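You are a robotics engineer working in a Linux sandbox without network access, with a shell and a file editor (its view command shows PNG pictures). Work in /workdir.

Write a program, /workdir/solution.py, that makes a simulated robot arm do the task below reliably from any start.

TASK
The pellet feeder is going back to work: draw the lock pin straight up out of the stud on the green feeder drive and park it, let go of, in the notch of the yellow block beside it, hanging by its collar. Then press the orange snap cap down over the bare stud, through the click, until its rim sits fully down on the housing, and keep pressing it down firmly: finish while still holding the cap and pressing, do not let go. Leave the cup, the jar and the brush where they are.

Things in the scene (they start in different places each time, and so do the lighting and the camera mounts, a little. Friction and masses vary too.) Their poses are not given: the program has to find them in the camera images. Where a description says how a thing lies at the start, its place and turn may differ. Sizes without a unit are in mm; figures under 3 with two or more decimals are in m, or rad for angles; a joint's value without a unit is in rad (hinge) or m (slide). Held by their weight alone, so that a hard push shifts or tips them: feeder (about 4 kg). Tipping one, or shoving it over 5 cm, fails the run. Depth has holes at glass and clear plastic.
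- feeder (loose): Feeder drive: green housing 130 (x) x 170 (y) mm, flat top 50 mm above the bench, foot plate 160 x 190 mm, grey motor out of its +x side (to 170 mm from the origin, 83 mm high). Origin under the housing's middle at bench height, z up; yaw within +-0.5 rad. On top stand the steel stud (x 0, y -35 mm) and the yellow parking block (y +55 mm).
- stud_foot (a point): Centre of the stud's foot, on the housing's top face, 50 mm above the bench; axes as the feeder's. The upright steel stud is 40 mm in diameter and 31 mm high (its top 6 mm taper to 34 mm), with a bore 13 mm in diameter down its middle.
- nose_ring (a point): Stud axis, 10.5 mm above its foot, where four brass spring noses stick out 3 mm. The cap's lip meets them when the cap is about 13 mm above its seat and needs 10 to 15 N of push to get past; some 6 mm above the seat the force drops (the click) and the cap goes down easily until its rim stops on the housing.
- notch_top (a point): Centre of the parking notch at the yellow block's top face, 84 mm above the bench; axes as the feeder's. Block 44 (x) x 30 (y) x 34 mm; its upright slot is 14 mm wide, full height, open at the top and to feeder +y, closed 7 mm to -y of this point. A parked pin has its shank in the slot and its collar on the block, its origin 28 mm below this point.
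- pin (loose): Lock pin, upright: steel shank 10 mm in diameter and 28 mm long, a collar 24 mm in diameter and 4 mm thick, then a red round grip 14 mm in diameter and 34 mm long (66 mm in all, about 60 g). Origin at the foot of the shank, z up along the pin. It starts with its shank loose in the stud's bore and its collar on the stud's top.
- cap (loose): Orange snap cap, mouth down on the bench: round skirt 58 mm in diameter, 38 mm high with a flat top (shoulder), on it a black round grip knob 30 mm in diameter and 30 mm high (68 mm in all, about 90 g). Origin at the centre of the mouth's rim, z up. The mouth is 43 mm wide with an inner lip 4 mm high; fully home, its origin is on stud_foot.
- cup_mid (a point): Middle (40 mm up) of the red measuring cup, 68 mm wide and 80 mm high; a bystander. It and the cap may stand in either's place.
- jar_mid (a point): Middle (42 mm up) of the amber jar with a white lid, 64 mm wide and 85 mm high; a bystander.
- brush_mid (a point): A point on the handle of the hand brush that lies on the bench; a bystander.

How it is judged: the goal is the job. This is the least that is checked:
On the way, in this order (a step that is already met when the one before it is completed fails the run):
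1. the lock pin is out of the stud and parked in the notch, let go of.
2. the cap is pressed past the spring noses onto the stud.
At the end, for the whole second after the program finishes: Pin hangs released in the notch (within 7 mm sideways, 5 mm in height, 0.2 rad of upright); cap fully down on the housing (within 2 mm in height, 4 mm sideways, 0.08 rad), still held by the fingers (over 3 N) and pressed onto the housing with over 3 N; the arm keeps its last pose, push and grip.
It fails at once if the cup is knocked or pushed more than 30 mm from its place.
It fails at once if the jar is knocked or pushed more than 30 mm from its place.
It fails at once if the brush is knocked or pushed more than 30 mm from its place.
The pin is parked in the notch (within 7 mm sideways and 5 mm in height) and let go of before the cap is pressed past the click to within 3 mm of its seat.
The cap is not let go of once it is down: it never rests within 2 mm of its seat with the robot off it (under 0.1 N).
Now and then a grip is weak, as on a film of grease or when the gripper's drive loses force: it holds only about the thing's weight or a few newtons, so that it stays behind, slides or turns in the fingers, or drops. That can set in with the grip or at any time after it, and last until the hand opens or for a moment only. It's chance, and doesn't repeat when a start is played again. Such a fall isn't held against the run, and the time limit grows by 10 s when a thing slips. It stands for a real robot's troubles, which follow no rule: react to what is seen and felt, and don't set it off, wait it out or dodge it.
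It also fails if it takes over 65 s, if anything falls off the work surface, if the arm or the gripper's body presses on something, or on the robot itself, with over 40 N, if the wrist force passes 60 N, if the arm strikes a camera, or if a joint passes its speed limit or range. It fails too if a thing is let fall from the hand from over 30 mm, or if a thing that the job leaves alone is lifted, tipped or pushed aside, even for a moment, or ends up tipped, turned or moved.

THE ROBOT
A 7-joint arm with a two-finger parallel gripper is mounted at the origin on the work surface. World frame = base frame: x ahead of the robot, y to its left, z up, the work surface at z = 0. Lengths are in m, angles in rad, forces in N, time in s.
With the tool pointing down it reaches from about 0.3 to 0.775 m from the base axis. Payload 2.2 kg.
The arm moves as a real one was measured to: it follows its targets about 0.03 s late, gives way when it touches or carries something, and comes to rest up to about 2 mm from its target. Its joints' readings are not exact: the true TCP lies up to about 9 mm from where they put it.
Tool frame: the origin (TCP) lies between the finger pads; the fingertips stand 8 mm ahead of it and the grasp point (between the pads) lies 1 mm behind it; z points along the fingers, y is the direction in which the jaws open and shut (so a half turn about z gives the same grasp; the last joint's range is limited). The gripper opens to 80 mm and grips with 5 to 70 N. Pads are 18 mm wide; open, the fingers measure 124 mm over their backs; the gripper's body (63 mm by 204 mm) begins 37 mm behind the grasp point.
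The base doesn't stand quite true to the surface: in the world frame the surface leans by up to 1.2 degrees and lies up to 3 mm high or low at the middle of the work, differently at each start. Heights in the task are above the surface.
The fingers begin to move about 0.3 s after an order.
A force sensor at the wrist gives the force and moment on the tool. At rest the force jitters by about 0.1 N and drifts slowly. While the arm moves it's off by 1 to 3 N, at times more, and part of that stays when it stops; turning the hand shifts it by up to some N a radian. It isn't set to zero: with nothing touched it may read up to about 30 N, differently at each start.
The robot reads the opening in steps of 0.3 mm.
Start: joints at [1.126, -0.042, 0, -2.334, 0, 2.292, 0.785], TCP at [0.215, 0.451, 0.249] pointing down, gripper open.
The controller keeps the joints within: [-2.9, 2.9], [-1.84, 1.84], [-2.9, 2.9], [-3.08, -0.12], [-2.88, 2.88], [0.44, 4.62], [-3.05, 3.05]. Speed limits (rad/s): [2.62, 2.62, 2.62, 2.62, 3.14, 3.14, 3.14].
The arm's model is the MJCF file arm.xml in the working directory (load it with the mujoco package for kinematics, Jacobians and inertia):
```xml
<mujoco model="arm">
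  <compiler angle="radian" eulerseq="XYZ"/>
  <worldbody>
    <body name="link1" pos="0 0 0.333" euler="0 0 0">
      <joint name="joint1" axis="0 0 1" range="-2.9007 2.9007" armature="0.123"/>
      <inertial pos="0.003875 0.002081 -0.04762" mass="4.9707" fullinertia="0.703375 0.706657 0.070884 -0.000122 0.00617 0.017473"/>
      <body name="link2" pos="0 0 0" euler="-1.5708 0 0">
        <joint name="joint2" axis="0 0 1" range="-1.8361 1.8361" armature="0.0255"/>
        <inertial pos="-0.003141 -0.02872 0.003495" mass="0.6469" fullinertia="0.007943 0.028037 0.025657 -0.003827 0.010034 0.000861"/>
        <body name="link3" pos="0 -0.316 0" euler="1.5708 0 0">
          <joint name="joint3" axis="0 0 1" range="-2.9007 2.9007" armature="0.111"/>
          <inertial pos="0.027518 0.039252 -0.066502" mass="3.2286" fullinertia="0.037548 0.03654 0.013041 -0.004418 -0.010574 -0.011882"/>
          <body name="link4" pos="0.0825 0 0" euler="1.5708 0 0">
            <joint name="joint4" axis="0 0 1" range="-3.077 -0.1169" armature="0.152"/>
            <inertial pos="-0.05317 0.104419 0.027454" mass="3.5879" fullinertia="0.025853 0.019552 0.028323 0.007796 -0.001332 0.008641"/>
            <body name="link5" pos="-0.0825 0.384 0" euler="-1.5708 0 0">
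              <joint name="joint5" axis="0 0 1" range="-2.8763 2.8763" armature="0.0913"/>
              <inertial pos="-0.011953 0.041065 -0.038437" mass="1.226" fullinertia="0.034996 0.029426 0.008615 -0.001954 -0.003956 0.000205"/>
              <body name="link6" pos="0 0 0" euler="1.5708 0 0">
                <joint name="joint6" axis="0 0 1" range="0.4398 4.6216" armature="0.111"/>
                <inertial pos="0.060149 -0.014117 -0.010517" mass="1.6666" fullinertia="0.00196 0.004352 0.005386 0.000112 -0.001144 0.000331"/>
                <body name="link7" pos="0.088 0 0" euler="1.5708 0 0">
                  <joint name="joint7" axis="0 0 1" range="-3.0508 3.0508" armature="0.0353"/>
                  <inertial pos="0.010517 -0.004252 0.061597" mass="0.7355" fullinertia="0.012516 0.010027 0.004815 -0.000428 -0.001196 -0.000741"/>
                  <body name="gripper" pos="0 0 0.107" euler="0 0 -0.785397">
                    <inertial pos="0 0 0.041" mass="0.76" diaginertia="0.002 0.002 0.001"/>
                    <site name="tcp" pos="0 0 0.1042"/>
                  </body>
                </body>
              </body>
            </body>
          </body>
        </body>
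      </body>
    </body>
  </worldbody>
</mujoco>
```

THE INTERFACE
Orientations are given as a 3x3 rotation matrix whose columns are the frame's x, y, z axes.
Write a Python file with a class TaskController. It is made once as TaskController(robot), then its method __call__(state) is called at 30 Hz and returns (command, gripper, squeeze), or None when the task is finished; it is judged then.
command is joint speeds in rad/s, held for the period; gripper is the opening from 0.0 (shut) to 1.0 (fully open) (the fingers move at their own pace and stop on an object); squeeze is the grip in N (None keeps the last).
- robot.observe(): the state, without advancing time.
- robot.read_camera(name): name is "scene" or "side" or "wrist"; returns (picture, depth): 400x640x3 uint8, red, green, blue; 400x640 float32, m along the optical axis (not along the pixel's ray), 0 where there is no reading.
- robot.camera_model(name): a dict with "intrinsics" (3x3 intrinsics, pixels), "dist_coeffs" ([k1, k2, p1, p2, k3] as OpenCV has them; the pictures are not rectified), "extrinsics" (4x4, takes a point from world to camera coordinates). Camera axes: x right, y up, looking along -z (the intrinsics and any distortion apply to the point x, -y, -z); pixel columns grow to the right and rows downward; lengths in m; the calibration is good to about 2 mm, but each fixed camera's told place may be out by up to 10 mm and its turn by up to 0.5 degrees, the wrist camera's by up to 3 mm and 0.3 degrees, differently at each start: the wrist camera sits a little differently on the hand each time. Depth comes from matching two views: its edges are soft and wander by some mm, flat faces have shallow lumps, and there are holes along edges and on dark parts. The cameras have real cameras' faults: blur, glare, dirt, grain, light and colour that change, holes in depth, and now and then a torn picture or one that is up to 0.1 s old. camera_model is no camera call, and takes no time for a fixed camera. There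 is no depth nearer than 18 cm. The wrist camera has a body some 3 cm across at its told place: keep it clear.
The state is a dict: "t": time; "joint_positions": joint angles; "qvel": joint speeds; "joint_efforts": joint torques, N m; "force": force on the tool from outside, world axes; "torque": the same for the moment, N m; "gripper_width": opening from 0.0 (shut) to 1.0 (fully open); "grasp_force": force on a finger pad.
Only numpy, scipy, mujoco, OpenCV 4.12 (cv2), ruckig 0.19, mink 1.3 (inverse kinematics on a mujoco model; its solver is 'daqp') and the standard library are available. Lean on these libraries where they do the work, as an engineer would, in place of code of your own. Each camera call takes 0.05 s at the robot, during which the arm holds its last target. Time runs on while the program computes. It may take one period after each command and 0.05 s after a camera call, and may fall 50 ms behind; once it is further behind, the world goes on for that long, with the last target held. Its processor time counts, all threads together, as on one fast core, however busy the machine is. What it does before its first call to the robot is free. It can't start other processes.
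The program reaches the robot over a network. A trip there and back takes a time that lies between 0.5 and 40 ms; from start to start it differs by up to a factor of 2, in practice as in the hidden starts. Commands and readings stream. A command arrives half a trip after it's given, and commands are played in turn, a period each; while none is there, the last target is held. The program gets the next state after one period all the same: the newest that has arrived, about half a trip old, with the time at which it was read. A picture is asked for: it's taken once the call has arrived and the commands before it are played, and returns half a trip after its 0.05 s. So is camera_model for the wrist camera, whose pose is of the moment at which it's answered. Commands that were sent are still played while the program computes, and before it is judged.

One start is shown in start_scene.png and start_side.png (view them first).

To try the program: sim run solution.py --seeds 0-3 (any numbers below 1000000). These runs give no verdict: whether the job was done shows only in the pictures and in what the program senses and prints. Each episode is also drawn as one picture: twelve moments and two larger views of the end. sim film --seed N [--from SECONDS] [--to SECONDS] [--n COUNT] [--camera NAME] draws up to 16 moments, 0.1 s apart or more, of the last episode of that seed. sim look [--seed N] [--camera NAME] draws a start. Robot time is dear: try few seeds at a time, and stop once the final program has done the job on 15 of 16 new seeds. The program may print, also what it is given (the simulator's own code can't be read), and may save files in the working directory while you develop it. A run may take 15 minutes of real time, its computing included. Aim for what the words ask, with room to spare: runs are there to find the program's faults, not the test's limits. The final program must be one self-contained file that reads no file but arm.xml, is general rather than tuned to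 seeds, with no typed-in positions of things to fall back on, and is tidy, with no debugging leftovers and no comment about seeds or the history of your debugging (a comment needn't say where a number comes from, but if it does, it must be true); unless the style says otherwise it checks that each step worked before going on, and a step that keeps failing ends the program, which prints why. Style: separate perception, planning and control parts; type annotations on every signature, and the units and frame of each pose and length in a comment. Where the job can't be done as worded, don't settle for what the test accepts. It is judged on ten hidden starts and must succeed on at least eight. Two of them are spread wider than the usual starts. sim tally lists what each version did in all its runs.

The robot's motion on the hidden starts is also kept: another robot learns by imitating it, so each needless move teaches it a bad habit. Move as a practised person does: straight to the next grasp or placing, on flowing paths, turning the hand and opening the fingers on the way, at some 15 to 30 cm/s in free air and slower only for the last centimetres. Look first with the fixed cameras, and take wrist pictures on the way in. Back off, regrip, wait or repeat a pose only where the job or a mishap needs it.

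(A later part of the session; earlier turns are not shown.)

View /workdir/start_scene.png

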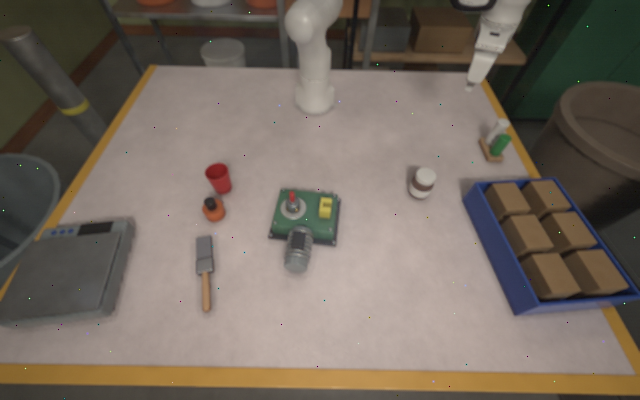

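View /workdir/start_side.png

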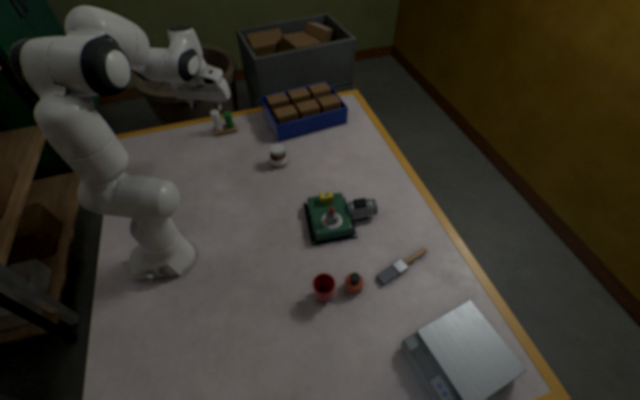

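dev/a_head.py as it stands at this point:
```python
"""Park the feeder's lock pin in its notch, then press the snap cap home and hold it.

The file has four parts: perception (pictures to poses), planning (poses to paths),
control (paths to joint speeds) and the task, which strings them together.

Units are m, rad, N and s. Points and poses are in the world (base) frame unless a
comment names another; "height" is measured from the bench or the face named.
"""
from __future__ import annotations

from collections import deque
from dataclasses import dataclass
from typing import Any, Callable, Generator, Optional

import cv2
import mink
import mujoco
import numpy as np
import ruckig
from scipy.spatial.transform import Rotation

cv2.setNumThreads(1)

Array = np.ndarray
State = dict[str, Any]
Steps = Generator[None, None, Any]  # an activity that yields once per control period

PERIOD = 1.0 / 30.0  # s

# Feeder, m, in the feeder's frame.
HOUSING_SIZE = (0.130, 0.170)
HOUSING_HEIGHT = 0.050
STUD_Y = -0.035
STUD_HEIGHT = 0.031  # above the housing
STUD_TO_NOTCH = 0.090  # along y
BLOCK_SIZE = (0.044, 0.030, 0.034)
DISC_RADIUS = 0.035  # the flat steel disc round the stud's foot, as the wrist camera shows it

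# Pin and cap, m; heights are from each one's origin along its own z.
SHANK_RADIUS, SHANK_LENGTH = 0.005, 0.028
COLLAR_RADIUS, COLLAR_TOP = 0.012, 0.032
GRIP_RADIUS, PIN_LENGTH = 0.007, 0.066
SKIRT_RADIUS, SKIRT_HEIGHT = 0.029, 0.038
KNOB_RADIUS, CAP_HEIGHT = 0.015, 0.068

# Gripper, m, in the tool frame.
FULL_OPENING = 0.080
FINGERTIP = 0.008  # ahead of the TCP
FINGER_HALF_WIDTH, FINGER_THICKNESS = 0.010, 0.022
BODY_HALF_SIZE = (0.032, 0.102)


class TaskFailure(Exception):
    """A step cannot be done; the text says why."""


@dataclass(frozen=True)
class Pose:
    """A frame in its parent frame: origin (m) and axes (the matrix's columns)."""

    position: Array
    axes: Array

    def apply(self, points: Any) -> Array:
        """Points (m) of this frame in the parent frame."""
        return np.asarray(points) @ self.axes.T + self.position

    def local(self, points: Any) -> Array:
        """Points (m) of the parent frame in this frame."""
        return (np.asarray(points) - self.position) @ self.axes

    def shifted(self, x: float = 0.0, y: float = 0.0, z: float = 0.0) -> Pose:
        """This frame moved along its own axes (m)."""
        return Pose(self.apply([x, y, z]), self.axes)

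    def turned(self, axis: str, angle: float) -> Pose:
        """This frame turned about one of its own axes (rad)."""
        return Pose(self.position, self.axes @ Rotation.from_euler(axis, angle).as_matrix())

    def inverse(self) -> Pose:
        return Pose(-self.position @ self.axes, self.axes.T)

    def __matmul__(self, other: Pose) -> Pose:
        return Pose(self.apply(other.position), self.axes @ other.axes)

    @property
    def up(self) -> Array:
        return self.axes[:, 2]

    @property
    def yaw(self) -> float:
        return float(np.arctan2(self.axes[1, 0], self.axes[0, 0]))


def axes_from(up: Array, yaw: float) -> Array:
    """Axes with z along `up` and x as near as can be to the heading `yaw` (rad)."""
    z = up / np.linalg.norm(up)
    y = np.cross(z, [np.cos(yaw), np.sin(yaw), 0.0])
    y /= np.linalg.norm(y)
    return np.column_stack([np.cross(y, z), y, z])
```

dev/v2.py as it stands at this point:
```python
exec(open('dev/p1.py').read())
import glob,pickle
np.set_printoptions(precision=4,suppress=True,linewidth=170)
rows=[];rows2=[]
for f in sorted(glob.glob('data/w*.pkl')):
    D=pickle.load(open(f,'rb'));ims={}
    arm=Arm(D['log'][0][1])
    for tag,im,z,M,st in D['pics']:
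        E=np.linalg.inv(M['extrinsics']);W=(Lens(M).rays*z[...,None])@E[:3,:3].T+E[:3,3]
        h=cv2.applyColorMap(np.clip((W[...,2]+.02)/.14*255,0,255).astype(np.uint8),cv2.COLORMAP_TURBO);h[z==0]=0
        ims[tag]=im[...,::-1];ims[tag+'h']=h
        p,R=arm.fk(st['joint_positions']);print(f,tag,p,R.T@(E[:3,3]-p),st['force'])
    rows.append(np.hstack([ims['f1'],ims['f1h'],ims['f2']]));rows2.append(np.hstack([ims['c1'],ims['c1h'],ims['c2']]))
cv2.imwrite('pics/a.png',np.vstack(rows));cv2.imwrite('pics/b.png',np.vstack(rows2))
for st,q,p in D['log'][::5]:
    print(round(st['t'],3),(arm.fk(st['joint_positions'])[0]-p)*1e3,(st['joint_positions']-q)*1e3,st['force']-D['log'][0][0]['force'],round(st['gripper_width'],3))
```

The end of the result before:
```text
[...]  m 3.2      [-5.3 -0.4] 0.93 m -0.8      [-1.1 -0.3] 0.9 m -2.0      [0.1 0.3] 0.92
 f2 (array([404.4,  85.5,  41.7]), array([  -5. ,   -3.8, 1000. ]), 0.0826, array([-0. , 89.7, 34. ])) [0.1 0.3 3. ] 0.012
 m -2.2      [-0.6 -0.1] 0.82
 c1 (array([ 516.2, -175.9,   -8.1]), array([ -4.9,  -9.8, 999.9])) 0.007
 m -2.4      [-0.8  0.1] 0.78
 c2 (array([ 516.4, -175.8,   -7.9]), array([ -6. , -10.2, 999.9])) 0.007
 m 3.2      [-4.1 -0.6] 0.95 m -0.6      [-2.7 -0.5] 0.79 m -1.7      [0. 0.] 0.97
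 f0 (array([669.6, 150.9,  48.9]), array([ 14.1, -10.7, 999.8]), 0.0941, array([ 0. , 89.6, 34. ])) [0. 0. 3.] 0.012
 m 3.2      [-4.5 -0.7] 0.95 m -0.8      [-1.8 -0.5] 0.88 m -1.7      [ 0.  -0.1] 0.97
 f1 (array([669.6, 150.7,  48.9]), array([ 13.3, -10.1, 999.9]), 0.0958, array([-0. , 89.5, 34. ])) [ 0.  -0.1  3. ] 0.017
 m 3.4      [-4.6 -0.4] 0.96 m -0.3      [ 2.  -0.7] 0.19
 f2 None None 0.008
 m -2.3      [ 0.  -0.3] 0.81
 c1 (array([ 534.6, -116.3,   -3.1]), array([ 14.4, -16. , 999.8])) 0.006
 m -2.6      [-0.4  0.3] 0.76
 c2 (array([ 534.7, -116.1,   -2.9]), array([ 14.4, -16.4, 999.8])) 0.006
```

```bash
cd /workdir; sed -i 's/^DISC_RADIUS = 0.035/DISC_RADIUS = 0.036/' dev/a_head.py
cat > dev/c_plan.py <<'E'
# ======================================================================================
# Planning
# ======================================================================================

TOOL_DOWN = Pose(np.zeros(3), np.diag([1.0, -1.0, -1.0]))  # tool in an upright thing's frame


def hand_over(thing: Pose, height: float) -> Pose:
    """The tool pointing down the thing's z axis, its TCP `height` (m) above the origin."""
    return thing.shifted(z=height) @ TOOL_DOWN


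class Leg:
    """A straight move and a turn, with a jerk-limited timing from rest to rest."""

    def __init__(self, start: Pose, goal: Pose, speed: float) -> None:
        """`speed` is the TCP's highest, m/s."""
        self.shift = goal.position - start.position  # m
        self.turn = Rotation.from_matrix(goal.axes @ start.axes.T).as_rotvec()  # rad
        self.length = max(float(np.linalg.norm(self.shift)), 1e-4)  # m
        angle = max(float(np.linalg.norm(self.turn)), 1e-4)
        request = ruckig.InputParameter(1)
        request.target_position = [1.0]
        request.max_velocity = [min(speed / self.length, 1.3 / angle)]
        request.max_acceleration = [min(0.9 / self.length, 4.0 / angle)]
        request.max_jerk = [min(5.0 / self.length, 20.0 / angle)]
        self.timing = ruckig.Trajectory(1)
        ruckig.Ruckig(1).calculate(request, self.timing)
        self.time_left = self.timing.duration  # s
        self.share_left = 1.0

    def advance(self) -> None:
        self.time_left = max(self.time_left - PERIOD, 0.0)
        self.share_left = 1.0 - self.timing.at_time(self.timing.duration - self.time_left)[0][0]


class Path:
    """The tool's planned motion: legs that overlap in time, which rounds their corners."""

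    def __init__(self, start: Pose) -> None:
        self.goal = start
        self.legs: list[Leg] = []

    def add(self, goal: Pose, speed: float) -> Leg:
        """Start a leg now, from the last goal to this one, at up to `speed` (m/s)."""
        self.legs.append(Leg(self.goal, goal, speed))
        self.goal = goal
        return self.legs[-1]

    def nudge(self, shift: Array) -> None:
        """Move the whole path by a small step (m)."""
        self.goal = Pose(self.goal.position + shift, self.goal.axes)

    def halt(self) -> None:
        self.goal, self.legs = self.pose(), []

    def advance(self) -> None:
        for leg in self.legs:
            leg.advance()
        self.legs = [leg for leg in self.legs if leg.time_left > 0.0]

    def pose(self) -> Pose:
        """Where the tool should be now."""
        position, axes = self.goal.position, self.goal.axes
        for leg in reversed(self.legs):
            position = position - leg.share_left * leg.shift
            axes = Rotation.from_rotvec(-leg.share_left * leg.turn).as_matrix() @ axes
        return Pose(position, axes)

    def distance_left(self) -> float:
        """Of all running legs together, m."""
        return sum(leg.share_left * leg.length for leg in self.legs)

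    def time_left(self) -> float:
        return max((leg.time_left for leg in self.legs), default=0.0)


def choose_grasp_yaw(thing: Pose, opening: float, obstacles: Array, preferred: float) -> float:
    """The hand's yaw (rad) nearest to `preferred` that keeps fingers and body off the obstacles.

    `opening` is the jaws' (m); `obstacles` are world points (m) as high as the fingertips.
    """
    near = obstacles[within(obstacles, thing.position, 0.16)
                     & ~within(obstacles, thing.position, 0.030)]
    if len(near) == 0:
        return preferred

    def cost(turn: float) -> float:
        flat = np.abs(Pose(thing.position, axes_from(thing.up, preferred + turn)).local(near)[:, :2])
        finger_gap, body_gap = (
            np.linalg.norm(np.maximum(flat - half_size, 0.0), axis=1).min()
            for half_size in ((FINGER_HALF_WIDTH, opening / 2 + FINGER_THICKNESS), BODY_HALF_SIZE))
        return abs(turn) + 300.0 * max(0.018 - finger_gap, 0.0) + 150.0 * max(0.012 - body_gap, 0.0)

    return preferred + min(np.linspace(-np.pi / 2, np.pi / 2, 31), key=cost)


E
cat > dev/d_ctrl.py <<'E'
# ======================================================================================
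# Control
# ======================================================================================


class Arm:
    """Follows a Path with joint speeds, and keeps what the arm senses."""

    def __init__(self) -> None:
        self.model = mujoco.MjModel.from_xml_path("arm.xml")
        self.data = mujoco.MjData(self.model)
        self.target = mink.Configuration(self.model)  # the sum of all speeds sent
        self.tool_task = mink.FrameTask("tcp", "site", position_cost=1.0, orientation_cost=0.3)
        self.elbow_task = mink.PostureTask(self.model, cost=[0, 0, 0.01, 0, 0, 0, 0], gain=0.05)
        self.elbow_task.set_target(np.zeros(7))
        self.limits = [mink.ConfigurationLimit(self.model, min_distance_from_limits=0.03),
                       mink.VelocityLimit(self.model, {f"joint{i}": 2.0 for i in range(1, 8)})]
        self.forces: deque[Array] = deque(maxlen=6)  # N, world axes, as read
        self.force_zero = np.zeros(3)  # N
        self.opening, self.squeeze = FULL_OPENING, 20.0  # the orders to the fingers, m and N

    def start(self, state: State) -> None:
        self.target.update(np.array(state["joint_positions"]))
        self.sense(state)
        self.path = Path(self.tool)

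    def tool_at(self, joints: Array) -> Pose:
        self.data.qpos[:] = joints
        mujoco.mj_kinematics(self.model, self.data)
        site = self.data.site("tcp")
        return Pose(site.xpos.copy(), site.xmat.reshape(3, 3).copy())

    def sense(self, state: State) -> None:
        self.time = float(state["t"])  # s
        self.tool = self.tool_at(state["joint_positions"])
        self.width = float(state["gripper_width"]) * FULL_OPENING  # m
        self.grip = float(state["grasp_force"])  # N
        self.forces.append(np.array(state["force"]))

    def zero_force(self) -> None:
        self.force_zero = np.mean(self.forces, axis=0)

    @property
    def force(self) -> Array:
        """The force on the tool (N, world axes) since it was last zeroed."""
        return np.mean(list(self.forces)[-2:], axis=0) - self.force_zero

    def command(self) -> tuple[Array, float, float]:
        """Advance the path one period; joint speeds (rad/s), opening (0 to 1) and squeeze (N)."""
        self.path.advance()
        pose = self.path.pose()
        self.tool_task.set_target(mink.SE3.from_rotation_and_translation(
            mink.SO3.from_matrix(pose.axes), pose.position))
        speeds = mink.solve_ik(self.target, [self.tool_task, self.elbow_task], PERIOD, "daqp",
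                               damping=1e-8, limits=self.limits)
        self.target.integrate_inplace(speeds, PERIOD)
        return speeds, self.opening / FULL_OPENING, self.squeeze


E
cat > dev/e_base.py <<'E'
class TaskController:
    def __init__(s, robot):
        s.arm=Arm();s.robot=robot
        s.models={n:robot.camera_model(n) for n in ('scene','side','wrist')}
        s.lenses={n:Lens(m) for n,m in s.models.items()}
        s.arm.start(robot.observe())
        s.mounts={}
        for n,m in s.models.items():
            E=np.asarray(m['extrinsics']);s.mounts[n]=Pose(E[:3,3],E[:3,:3]).inverse()
        s.mounts['wrist']=s.arm.tool.inverse()@s.mounts['wrist']
        s.steps=s.run();s.tag=''
    def shoot(s,n):
        im,z=s.robot.read_camera(n);cam=s.mounts[n]
        if n=='wrist': cam=s.arm.tool_at(s.robot.observe()['joint_positions'])@cam
        return Shot(im,z,s.lenses[n],cam)
    def go(s,goal,speed=.28,blend=0.):
        s.arm.path.add(goal,speed)
        while s.arm.path.distance_left()>blend: yield
    def wait(s,T):
        for _ in range(round(T/PERIOD)): yield
    def push(s,dist,speed,limit):
        a=s.arm;a.path.add(a.path.goal.shifted(z=dist),speed)
        while a.path.legs:
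            if a.force[2]>limit: a.path.halt();break
            yield
    def run(s):
        a=s.arm;S=Survey(s.shoot('scene'));stud=S.find_stud();cap=S.find_cap()
        a.opening=.034;s.tag='view'
        yield from s.go(hand_over(stud.shifted(y=.01),.14));yield from s.wait(.1)
        sh=s.shoot('wrist');F=locate_feeder(sh,stud);pin=locate_pin(sh,F.stud.shifted(z=.003));s.F=F
        s.tag='down';yield from s.go(hand_over(pin,.045),.2)
        a.zero_force();s.tag='close';a.opening=0;a.squeeze=30;yield from s.wait(.9)
        s.tag='lift';yield from s.go(hand_over(pin,.045+.043),.12,.008)
        park=F.notch.shifted(0,.002,-.028)
        s.tag='across';yield from s.go(hand_over(park,.045+.036),.2);yield from s.wait(.1)
        s.shoot('wrist');a.zero_force();s.tag='park'
        yield from s.push(.04,.04,5);a.opening=.034;s.tag='release';yield from s.wait(.55)
        s.tag='tocap';yield from s.go(hand_over(park,.1),.2,.02);a.opening=.05
        yaw=choose_grasp_yaw(cap,.05,S.obstacles(.045),F.stud.yaw);cap=Pose(cap.position,axes_from(cap.up,yaw))
        yield from s.go(hand_over(cap,.15));yield from s.wait(.1)
        cap=locate_cap(s.shoot('wrist'),cap);s.shoot('scene');s.shoot('side');s.cap=cap
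        s.tag='down';yield from s.go(hand_over(cap,.0505),.2)
        a.zero_force();s.tag='close';a.opening=0;a.squeeze=60;yield from s.wait(.9)
        s.tag='lift';yield from s.go(hand_over(cap,.0505+.105),.25,.04)
        s.tag='carry';yield from s.go(hand_over(F.stud,.0505+.055),.28,.01)
        yield from s.go(hand_over(F.stud,.0505+.040),.1);yield from s.wait(.1)
        s.shoot('wrist');a.zero_force();s.tag='press'
        yield from s.push(.055,.02,20);s.tag='hold';yield from s.wait(.5)
    def __call__(s,st):
        s.arm.sense(st)
        try: next(s.steps)
        except StopIteration: return None
        return s.arm.command()
E
cat > dev/z_log.py <<'E'

import pickle as _pk, traceback as _tb
_TC=TaskController
class TaskController(_TC):
    def __init__(s,r):
        s._log=[];s._shots=[];super().__init__(r);s._id=int(abs(s.arm.forces[0][0])*10)
    def shoot(s,n):
        sh=super().shoot(n);t=s.arm.tool_at(s.robot.observe()['joint_positions'])
        s._shots.append(dict(n=n,t=s.arm.time,tag=s._where(),im=sh.picture,z=sh.depth,cam=(sh.camera.position,sh.camera.axes),tool=(t.position,t.axes)));return sh
    def _where(s):
        import sys
        f=sys._getframe();o=[]
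        while f: o.append(f.f_code.co_name);f=f.f_back
        return getattr(s,'tag','') or '/'.join(o[2:5])
    def _stack(s):
        g=s.steps;o=[]
        while g is not None: o.append(g.gi_code.co_name);g=g.gi_yieldfrom
        return getattr(s,'tag','') or '/'.join(o[1:])
    def __call__(s,st):
        try: r=super().__call__(st)
        except Exception: print(_tb.format_exc());r=None
        a=s.arm
        s._log.append(dict(st=st,tag=s._stack(),ref=a.path.pose().position,p=a.tool.position,R=a.tool.axes,F=a.force,o=a.opening,q=a.target.q.copy()))
        if r is None:
            F=getattr(s,'F',None) or getattr(s,'feeder',None)
            _pk.dump(dict(log=s._log,shots=s._shots,models={n:s.robot.camera_model(n) for n in ('scene','side','wrist')},F=F and [(x.position,x.axes) for x in (F.stud,F.notch)]),open(f'/workdir/data/r{s._id}.pkl','wb'));print('log',s._id)
        return r
E
cat dev/a_head.py dev/b_perc.py dev/c_plan.py dev/d_ctrl.py dev/e_base.py dev/z_log.py > dev/run.py; sim run dev/run.py --seeds 4-7
```

```text
seed 4: ran (19.27 s, 0.05 s of it while the program computed)
  peaks (forces smoothed over 0.04 s; joint_speed as a share of its limit): {'wrist_N': 20.23, 'joint_speed': 0.38}
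  printed:
    log 179
seed 5: ran (18.73 s, 0.05 s of it while the program computed)
  peaks (forces smoothed over 0.04 s; joint_speed as a share of its limit): {'wrist_N': 20.55, 'joint_speed': 0.24}
  printed:
    log 32
seed 6: ran (17.32 s, 0.05 s of it while the program computed)
  peaks (forces smoothed over 0.04 s; joint_speed as a share of its limit): {'wrist_N': 21.21, 'joint_speed': 0.34}
  printed:
    log 79
seed 7: ran (18.73 s, 0.11 s of it while the program computed)
  peaks (forces smoothed over 0.04 s; joint_speed as a share of its limit): {'wrist_N': 19.9, 'joint_speed': 0.28}
  printed:
    log 41
seed 4 drawn, picture: /workdir/pics/film_16_4.png
seed 5 drawn, picture: /workdir/pics/film_16_5.png
seed 6 drawn, picture: /workdir/pics/film_16_6.png
seed 7 drawn, picture: /workdir/pics/film_16_7.png
4 run
```

```bash
cd /workdir; cat > dev/plot.py <<'E'
import sys,pickle,numpy as np,cv2
def panel(t,ys,names,marks,H=170,W=1500):
    im=np.full((H,W,3),255,np.uint8);lo,hi=np.min(ys),np.max(ys);hi=max(hi,lo+1e-6)
    X=lambda x:((x-t[0])/(t[-1]-t[0])*(W-60)+55);Y=lambda y:(H-8-(y-lo)/(hi-lo)*(H-20))
    for tm,tag in marks: cv2.line(im,(int(X(tm)),0),(int(X(tm)),H),(215,215,215))
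    if lo<0<hi: cv2.line(im,(55,int(Y(0))),(W,int(Y(0))),(190,190,190))
    for y,c in zip(ys.T,[(0,0,220),(0,150,0),(220,0,0),(0,0,0)]): cv2.polylines(im,[np.c_[X(t),Y(y)].astype(np.int32)],False,c,1,cv2.LINE_AA)
    for v in (lo,hi): cv2.putText(im,'%.1f'%v,(0,int(Y(v))+4),0,.42,(0,0,0))
    cv2.putText(im,names,(60,14),0,.45,(0,0,0));return im
out=[]
for i in sys.argv[1:]:
    D=pickle.load(open(f'data/r{i}.pkl','rb'));L=D['log'];t=np.array([l['st']['t'] for l in L]);g=lambda k:np.array([l[k] for l in L]);s=lambda k:np.array([l['st'][k] for l in L])
    marks=[(t[k],L[k]['tag']) for k in range(len(L)) if k==0 or L[k]['tag']!=L[k-1]['tag']]
    p=g('p');v=np.linalg.norm(np.gradient(p,t+np.arange(len(t))*1e-6,axis=0),axis=1).clip(0,.5)
    out+=[panel(t,g('F'),f'{i} F',marks),panel(t,np.c_[s('gripper_width')*80,s('grasp_force'),v*100,p[:,2]*250].clip(0,85),'width grip speed z/4',marks)]
cv2.imwrite('pics/a.png',np.vstack(out))
E
cat > dev/dump.py <<'E'
import sys,pickle,numpy as np
np.set_printoptions(precision=1,suppress=True,linewidth=190,floatmode='fixed')
D=pickle.load(open(f'data/r{sys.argv[1]}.pkl','rb'));o,R=D['F'][0]
for l in D['log'][::int(sys.argv[4]) if len(sys.argv)>4 else 2]:
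    if float(sys.argv[2])<=l['st']['t']<=float(sys.argv[3]): print('%.2f'%l['st']['t'],l['tag'][-40:],'p',(l['p']-o)@R*1e3,'err',(l['p']-l['ref'])@R*1e3,'F',l['F']@R,'w %.1f g %.1f'%(l['st']['gripper_width']*80,l['st']['grasp_force']))
E
python dev/plot.py 179 32 79 41; python dev/dump.py 179 3.5 9.5 3;python dev/dump.py 179 15 20 3
python - <<'E'
import pickle,numpy as np,cv2
rows=[]
for i in (179,32,79,41):
    D=pickle.load(open(f'data/r{i}.pkl','rb'));w=[s['im'][...,::-1] for s in D['shots'] if s['n']=='wrist']
    rows.append(np.hstack([w[1],w[3],[s['im'][...,::-1] for s in D['shots'] if s['n']=='scene'][1]]))
cv2.imwrite('pics/b.png',np.vstack(rows))
E
```

View /workdir/pics/a.png

View /workdir/pics/b.png

View /workdir/pics/film_16_4.png

```text
3.58 close p [ 1.1  1.1 48.2] err [0.9 1.0 0.2] F [-0.5  0.2  1.1] w 34.1 g 0.0
3.67 close p [ 0.9  0.9 47.9] err [ 0.6  0.8 -0.1] F [-0.5  0.6  0.4] w 34.1 g 0.0
3.77 close p [ 0.8  0.9 47.9] err [ 0.6  0.8 -0.1] F [-0.7  0.3  0.7] w 33.2 g 0.0
3.88 close p [ 0.8  0.9 47.9] err [ 0.6  0.8 -0.1] F [-0.8  0.4  0.6] w 25.5 g 0.0
3.98 close p [ 0.9  0.8 47.9] err [ 0.6  0.8 -0.1] F [-0.6  0.2  0.6] w 16.0 g 0.0
4.08 close p [ 0.8  0.9 47.9] err [ 0.6  0.8 -0.1] F [-0.7  0.2  1.0] w 13.1 g 30.0
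4.17 close p [ 0.8  0.9 47.9] err [ 0.6  0.8 -0.1] F [-0.7  0.3  1.0] w 13.1 g 30.0
4.28 close p [ 0.9  0.9 47.9] err [ 0.6  0.8 -0.1] F [-0.6  0.2  1.0] w 13.1 g 30.0
4.38 lift p [ 0.8  0.9 47.9] err [ 0.6  0.8 -0.4] F [-0.6  0.4  1.0] w 13.1 g 30.0
4.47 lift p [ 0.9  0.9 48.0] err [ 0.6  0.8 -3.9] F [-0.7  0.3  0.3] w 13.1 g 30.0
4.58 lift p [ 1.1  1.1 50.6] err [  0.9   1.0 -10.8] F [-0.9  0.5 -1.7] w 13.1 g 30.0
4.67 lift p [ 1.5  1.4 61.6] err [  1.2   1.3 -11.8] F [-0.1  0.2 -1.6] w 13.1 g 30.0
4.78 lift p [ 1.3  1.3 77.2] err [ 1.1  1.2 -7.1] F [0.2 0.0 0.7] w 13.1 g 30.0
4.88 across p [ 0.8  0.9 88.8] err [ 0.6 -0.1 -1.3] F [-0.4  0.7  2.0] w 13.1 g 30.0
4.97 across p [ 0.7  1.2 92.3] err [ 0.4 -5.5  1.6] F [-0.9 -0.8  0.8] w 13.1 g 30.0
5.08 across p [ 0.3  7.1 91.0] err [  0.1 -13.6   0.9] F [-0.9 -1.5 -0.2] w 13.1 g 30.0
5.17 across p [-0.4 23.5 89.5] err [ -0.5 -16.3   0.2] F [-0.8 -0.8 -0.1] w 13.1 g 30.0
5.28 across p [-1.7 45.7 88.5] err [ -1.8 -14.0   0.1] F [-0.5  0.3 -0.3] w 13.1 g 30.0
5.38 across p [-2.2 66.3 87.4] err [ -2.3 -11.2  -0.2] F [-2.0  0.1  0.1] w 13.1 g 30.0
5.47 across p [-1.6 82.6 86.4] err [-1.6 -5.8 -0.8] F [-0.8  0.4 -0.7] w 13.1 g 30.0
5.58 across p [-1.1 91.9 85.6] err [-1.1  0.3 -1.4] F [-0.6  1.2 -0.7] w 13.1 g 30.0
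5.67 across p [-0.4 93.3 85.8] err [-0.4  1.4 -1.2] F [-0.8  0.5  0.1] w 13.1 g 30.0
5.78 park p [ 0.6 92.3 85.9] err [ 0.6  0.5 -1.1] F [ 0.2 -0.7  0.0] w 13.1 g 30.0
5.93 park p [ 0.6 92.3 85.9] err [0.6 0.5 0.7] F [-0.3 -0.3 -0.1] w 13.1 g 30.0
6.03 park p [ 0.4 92.1 84.9] err [0.4 0.3 3.7] F [ 0.1 -0.2  0.1] w 13.1 g 30.0
6.13 park p [-0.1 91.5 80.7] err [-0.1 -0.3  3.5] F [-0.4 -0.1 -0.1] w 13.1 g 30.0
6.23 park p [ 0.2 91.8 75.5] err [ 0.2 -0.1  2.2] F [-0.0 -0.0  0.0] w 13.1 g 30.0
6.33 park p [ 0.2 91.8 71.4] err [ 0.2 -0.0  2.2] F [-0.5 -0.9  0.0] w 13.1 g 30.0
6.43 park p [ 0.2 91.8 68.1] err [ 0.2 -0.0  2.8] F [-0.1 -0.8  0.0] w 13.1 g 30.0
6.53 park p [ 0.2 91.8 64.2] err [ 0.2 -0.1  2.9] F [-0.1 -0.1 -0.0] w 13.1 g 30.0
6.63 park p [ 0.2 91.7 59.8] err [ 0.2 -0.1  2.6] F [ 0.0 -0.5  0.1] w 13.1 g 30.0
6.73 park p [ 0.2 91.7 55.7] err [ 0.2 -0.1  2.5] F [ 0.1 -0.1 -0.3] w 13.1 g 30.0
6.83 park p [ 0.1 91.7 51.9] err [ 0.1 -0.2  2.6] F [-0.3  0.0 -0.1] w 13.1 g 30.0
6.93 release p [ 0.4 92.0 51.1] err [0.4 0.2 3.0] F [-0.8 -1.0  5.6] w 13.1 g 30.0
7.03 release p [ 0.4 92.0 51.1] err [0.4 0.2 3.0] F [-0.9 -1.4  5.6] w 13.1 g 30.0
7.13 release p [ 0.4 92.0 51.1] err [0.4 0.2 3.0] F [-0.7 -1.4  5.8] w 13.1 g 30.0
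7.23 release p [ 0.4 92.0 51.1] err [0.4 0.2 2.9] F [-0.3 -0.7  4.4] w 14.0 g 0.7
7.33 release p [ 0.1 91.7 48.8] err [ 0.1 -0.2  0.7] F [ 0.6 -0.0  0.9] w 21.7 g 0.0
7.43 tocap p [ 0.2 91.9 47.9] err [ 0.2  0.0 -0.3] F [-0.0 -0.0  0.5] w 30.9 g 0.0
7.53 tocap p [ 0.3 91.9 47.9] err [ 0.3  0.0 -2.2] F [-0.4 -0.2  0.2] w 33.5 g 0.0
7.63 tocap p [ 0.6 92.3 49.6] err [ 0.6  0.5 -8.9] F [-0.3 -0.2 -0.7] w 33.8 g 0.0
7.73 tocap p [ 1.4 93.1 58.4] err [  1.4   1.2 -14.6] F [ 0.5  0.0 -1.0] w 34.1 g 0.0
7.83 tocap p [ 1.3 93.1 76.2] err [  1.3   1.2 -12.5] F [ 0.9  0.1 -0.8] w 34.1 g 0.0
7.93 tocap p [ 0.8 92.7 95.2] err [ 0.9  1.6 -5.6] F [-0.2  1.0  1.4] w 34.1 g 0.0
8.03 tocap p [  0.2  91.7 106.2] err [0.8 6.5 0.6] F [-0.5  1.0  2.0] w 34.1 g 0.0
8.13 tocap p [ -0.6  85.5 107.2] err [ 1.4 14.6  0.9] F [-0.1  1.0  0.7] w 34.1 g 0.0
8.23 tocap p [ -1.0  69.0 104.8] err [ 3.1 20.9 -1.9] F [0.6 1.3 0.1] w 36.7 g 0.0
8.33 tocap p [ -1.9  43.1 105.4] err [ 4.9 22.2 -1.7] F [-0.2  1.9  0.3] w 45.6 g 0.0
8.43 tocap p [ -4.4  13.3 107.8] err [ 5.1 20.3  0.3] F [-1.0 -0.8  0.2] w 49.4 g 0.0
8.53 tocap p [ -7.6 -15.0 108.5] err [ 4.5 19.8  0.6] F [-1.7 -1.6  0.2] w 50.1 g 0.0
8.63 tocap p [-10.7 -42.3 107.8] err [ 4.1 20.4 -0.5] F [-0.4 -1.0 -0.9] w 50.1 g 0.0
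8.73 tocap p [-13.2 -70.3 107.9] err [ 4.3 20.3 -0.8] F [ 0.1  0.2 -0.1] w 50.1 g 0.0
8.83 tocap p [-15.7 -98.7 108.9] err [ 4.4 19.8 -0.3] F [0.3 0.7 0.5] w 50.1 g 0.0
8.93 tocap p [ -18.6 -126.7  109.4] err [ 4.2 19.6 -0.2] F [0.3 1.2 0.6] w 50.1 g 0.0
9.03 tocap p [ -21.5 -154.5  109.6] err [ 4.0 19.6 -0.4] F [ 0.4 -0.1  0.2] w 50.1 g 0.0
9.13 tocap p [ -24.2 -182.5  110.0] err [ 3.9 19.5 -0.5] F [ 0.8 -0.5  2.0] w 50.1 g 0.0
9.23 tocap p [ -26.9 -210.6  110.5] err [ 3.9 19.3 -0.4] F [ 0.1 -0.3  1.0] w 50.1 g 0.0
9.33 tocap p [ -29.7 -238.5  111.0] err [ 3.7 19.2 -0.3] F [0.4 0.5 0.9] w 50.1 g 0.0
9.43 tocap p [ -32.5 -266.5  111.4] err [ 3.6 19.2 -0.4] F [-0.9  0.4  0.2] w 50.1 g 0.0
15.07 press p [ 0.2 -0.4 86.7] err [ 0.2 -0.4  1.6] F [ 0.1 -0.2  0.4] w 28.7 g 60.0
15.17 press p [ 0.4 -0.2 84.3] err [ 0.4 -0.2  1.2] F [0.4 0.1 0.1] w 28.7 g 60.0
15.27 press p [ 0.4 -0.2 82.3] err [ 0.4 -0.2  1.2] F [0.2 0.0 0.4] w 28.7 g 60.0
15.37 press p [ 0.4 -0.1 80.5] err [ 0.4 -0.1  1.4] F [ 0.6 -0.1  0.7] w 28.7 g 60.0
15.47 press p [ 0.4 -0.2 78.5] err [ 0.4 -0.2  1.4] F [-0.2  0.1  0.9] w 28.7 g 60.0
15.57 press p [ 0.4 -0.2 76.4] err [ 0.4 -0.2  1.3] F [ 0.3 -0.3  0.4] w 28.7 g 60.0
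15.67 press p [ 0.4 -0.2 74.4] err [ 0.4 -0.2  1.3] F [ 0.3 -0.1  0.6] w 28.7 g 60.0
15.77 press p [ 0.4 -0.1 72.5] err [ 0.4 -0.1  1.4] F [ 0.1 -0.2  0.5] w 28.7 g 60.0
15.87 press p [ 0.4 -0.1 70.5] err [ 0.4 -0.1  1.4] F [-0.0 -0.2  0.8] w 28.7 g 60.0
15.97 press p [ 0.4 -0.1 68.4] err [ 0.4 -0.1  1.3] F [-0.1  0.2  0.2] w 28.7 g 60.0
16.07 press p [ 0.4 -0.1 66.4] err [ 0.4 -0.1  1.3] F [-0.1 -0.3  0.6] w 28.7 g 60.0
16.17 press p [ 0.4 -0.1 64.5] err [ 0.4 -0.1  1.4] F [-0.2 -0.1  0.7] w 28.7 g 60.0
16.27 press p [ 0.7  0.3 63.2] err [0.7 0.3 2.1] F [-0.6  0.5  1.9] w 28.7 g 60.0
16.37 press p [ 0.6  0.5 62.7] err [0.6 0.5 3.6] F [-0.2 -0.2  4.8] w 28.7 g 60.0
16.47 press p [ 0.6  0.6 62.3] err [0.6 0.6 5.2] F [-0.7 -0.6  8.0] w 28.7 g 60.0
16.57 press p [ 0.7  0.6 61.7] err [0.7 0.6 6.6] F [-0.8 -1.0 10.9] w 28.7 g 60.0
16.67 press p [ 0.7  0.6 61.1] err [0.7 0.6 8.0] F [-0.9 -1.1 13.1] w 28.7 g 60.0
16.77 press p [ 0.9  0.7 59.9] err [0.9 0.7 8.8] F [-0.9 -1.3 15.4] w 28.7 g 60.0
16.87 press p [ 0.9  0.7 58.6] err [0.9 0.7 9.5] F [-1.4 -1.1 14.7] w 28.7 g 60.0
16.97 press p [ 0.1  0.2 51.3] err [0.1 0.2 4.2] F [0.9 1.3 2.2] w 28.7 g 60.0
17.07 press p [ 0.5  0.2 48.5] err [0.5 0.2 3.4] F [-0.6 -0.7  5.7] w 28.7 g 60.0
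17.17 press p [ 0.4  0.2 48.4] err [0.4 0.2 5.3] F [-1.4 -0.8  8.8] w 28.7 g 60.0
17.27 press p [ 0.4  0.2 48.3] err [0.4 0.2 7.2] F [-2.3 -1.0 12.2] w 28.7 g 60.0
17.37 press p [ 0.4  0.2 48.1] err [0.4 0.2 9.0] F [-3.4 -1.7 16.0] w 28.7 g 60.0
17.47 hold p [ 0.3  0.1 48.1] err [ 0.3  0.1 10.3] F [-4.4 -2.6 20.0] w 28.7 g 60.1
17.57 hold p [ 0.3  0.1 48.1] err [ 0.3  0.1 10.3] F [-4.6 -2.8 21.0] w 28.7 g 60.1
17.67 hold p [ 0.3  0.1 48.0] err [ 0.3  0.1 10.3] F [-4.4 -2.7 20.9] w 28.7 g 60.1
17.77 hold p [ 0.3  0.1 48.0] err [ 0.3  0.1 10.3] F [-4.5 -2.7 21.0] w 28.7 g 60.1
17.87 hold p [ 0.4  0.1 48.0] err [ 0.4  0.1 10.3] F [-4.5 -2.7 21.0] w 28.7 g 60.1
17.97 hold p [ 0.3  0.1 48.0] err [ 0.3  0.1 10.3] F [-4.6 -2.8 21.1] w 28.7 g 60.1
```

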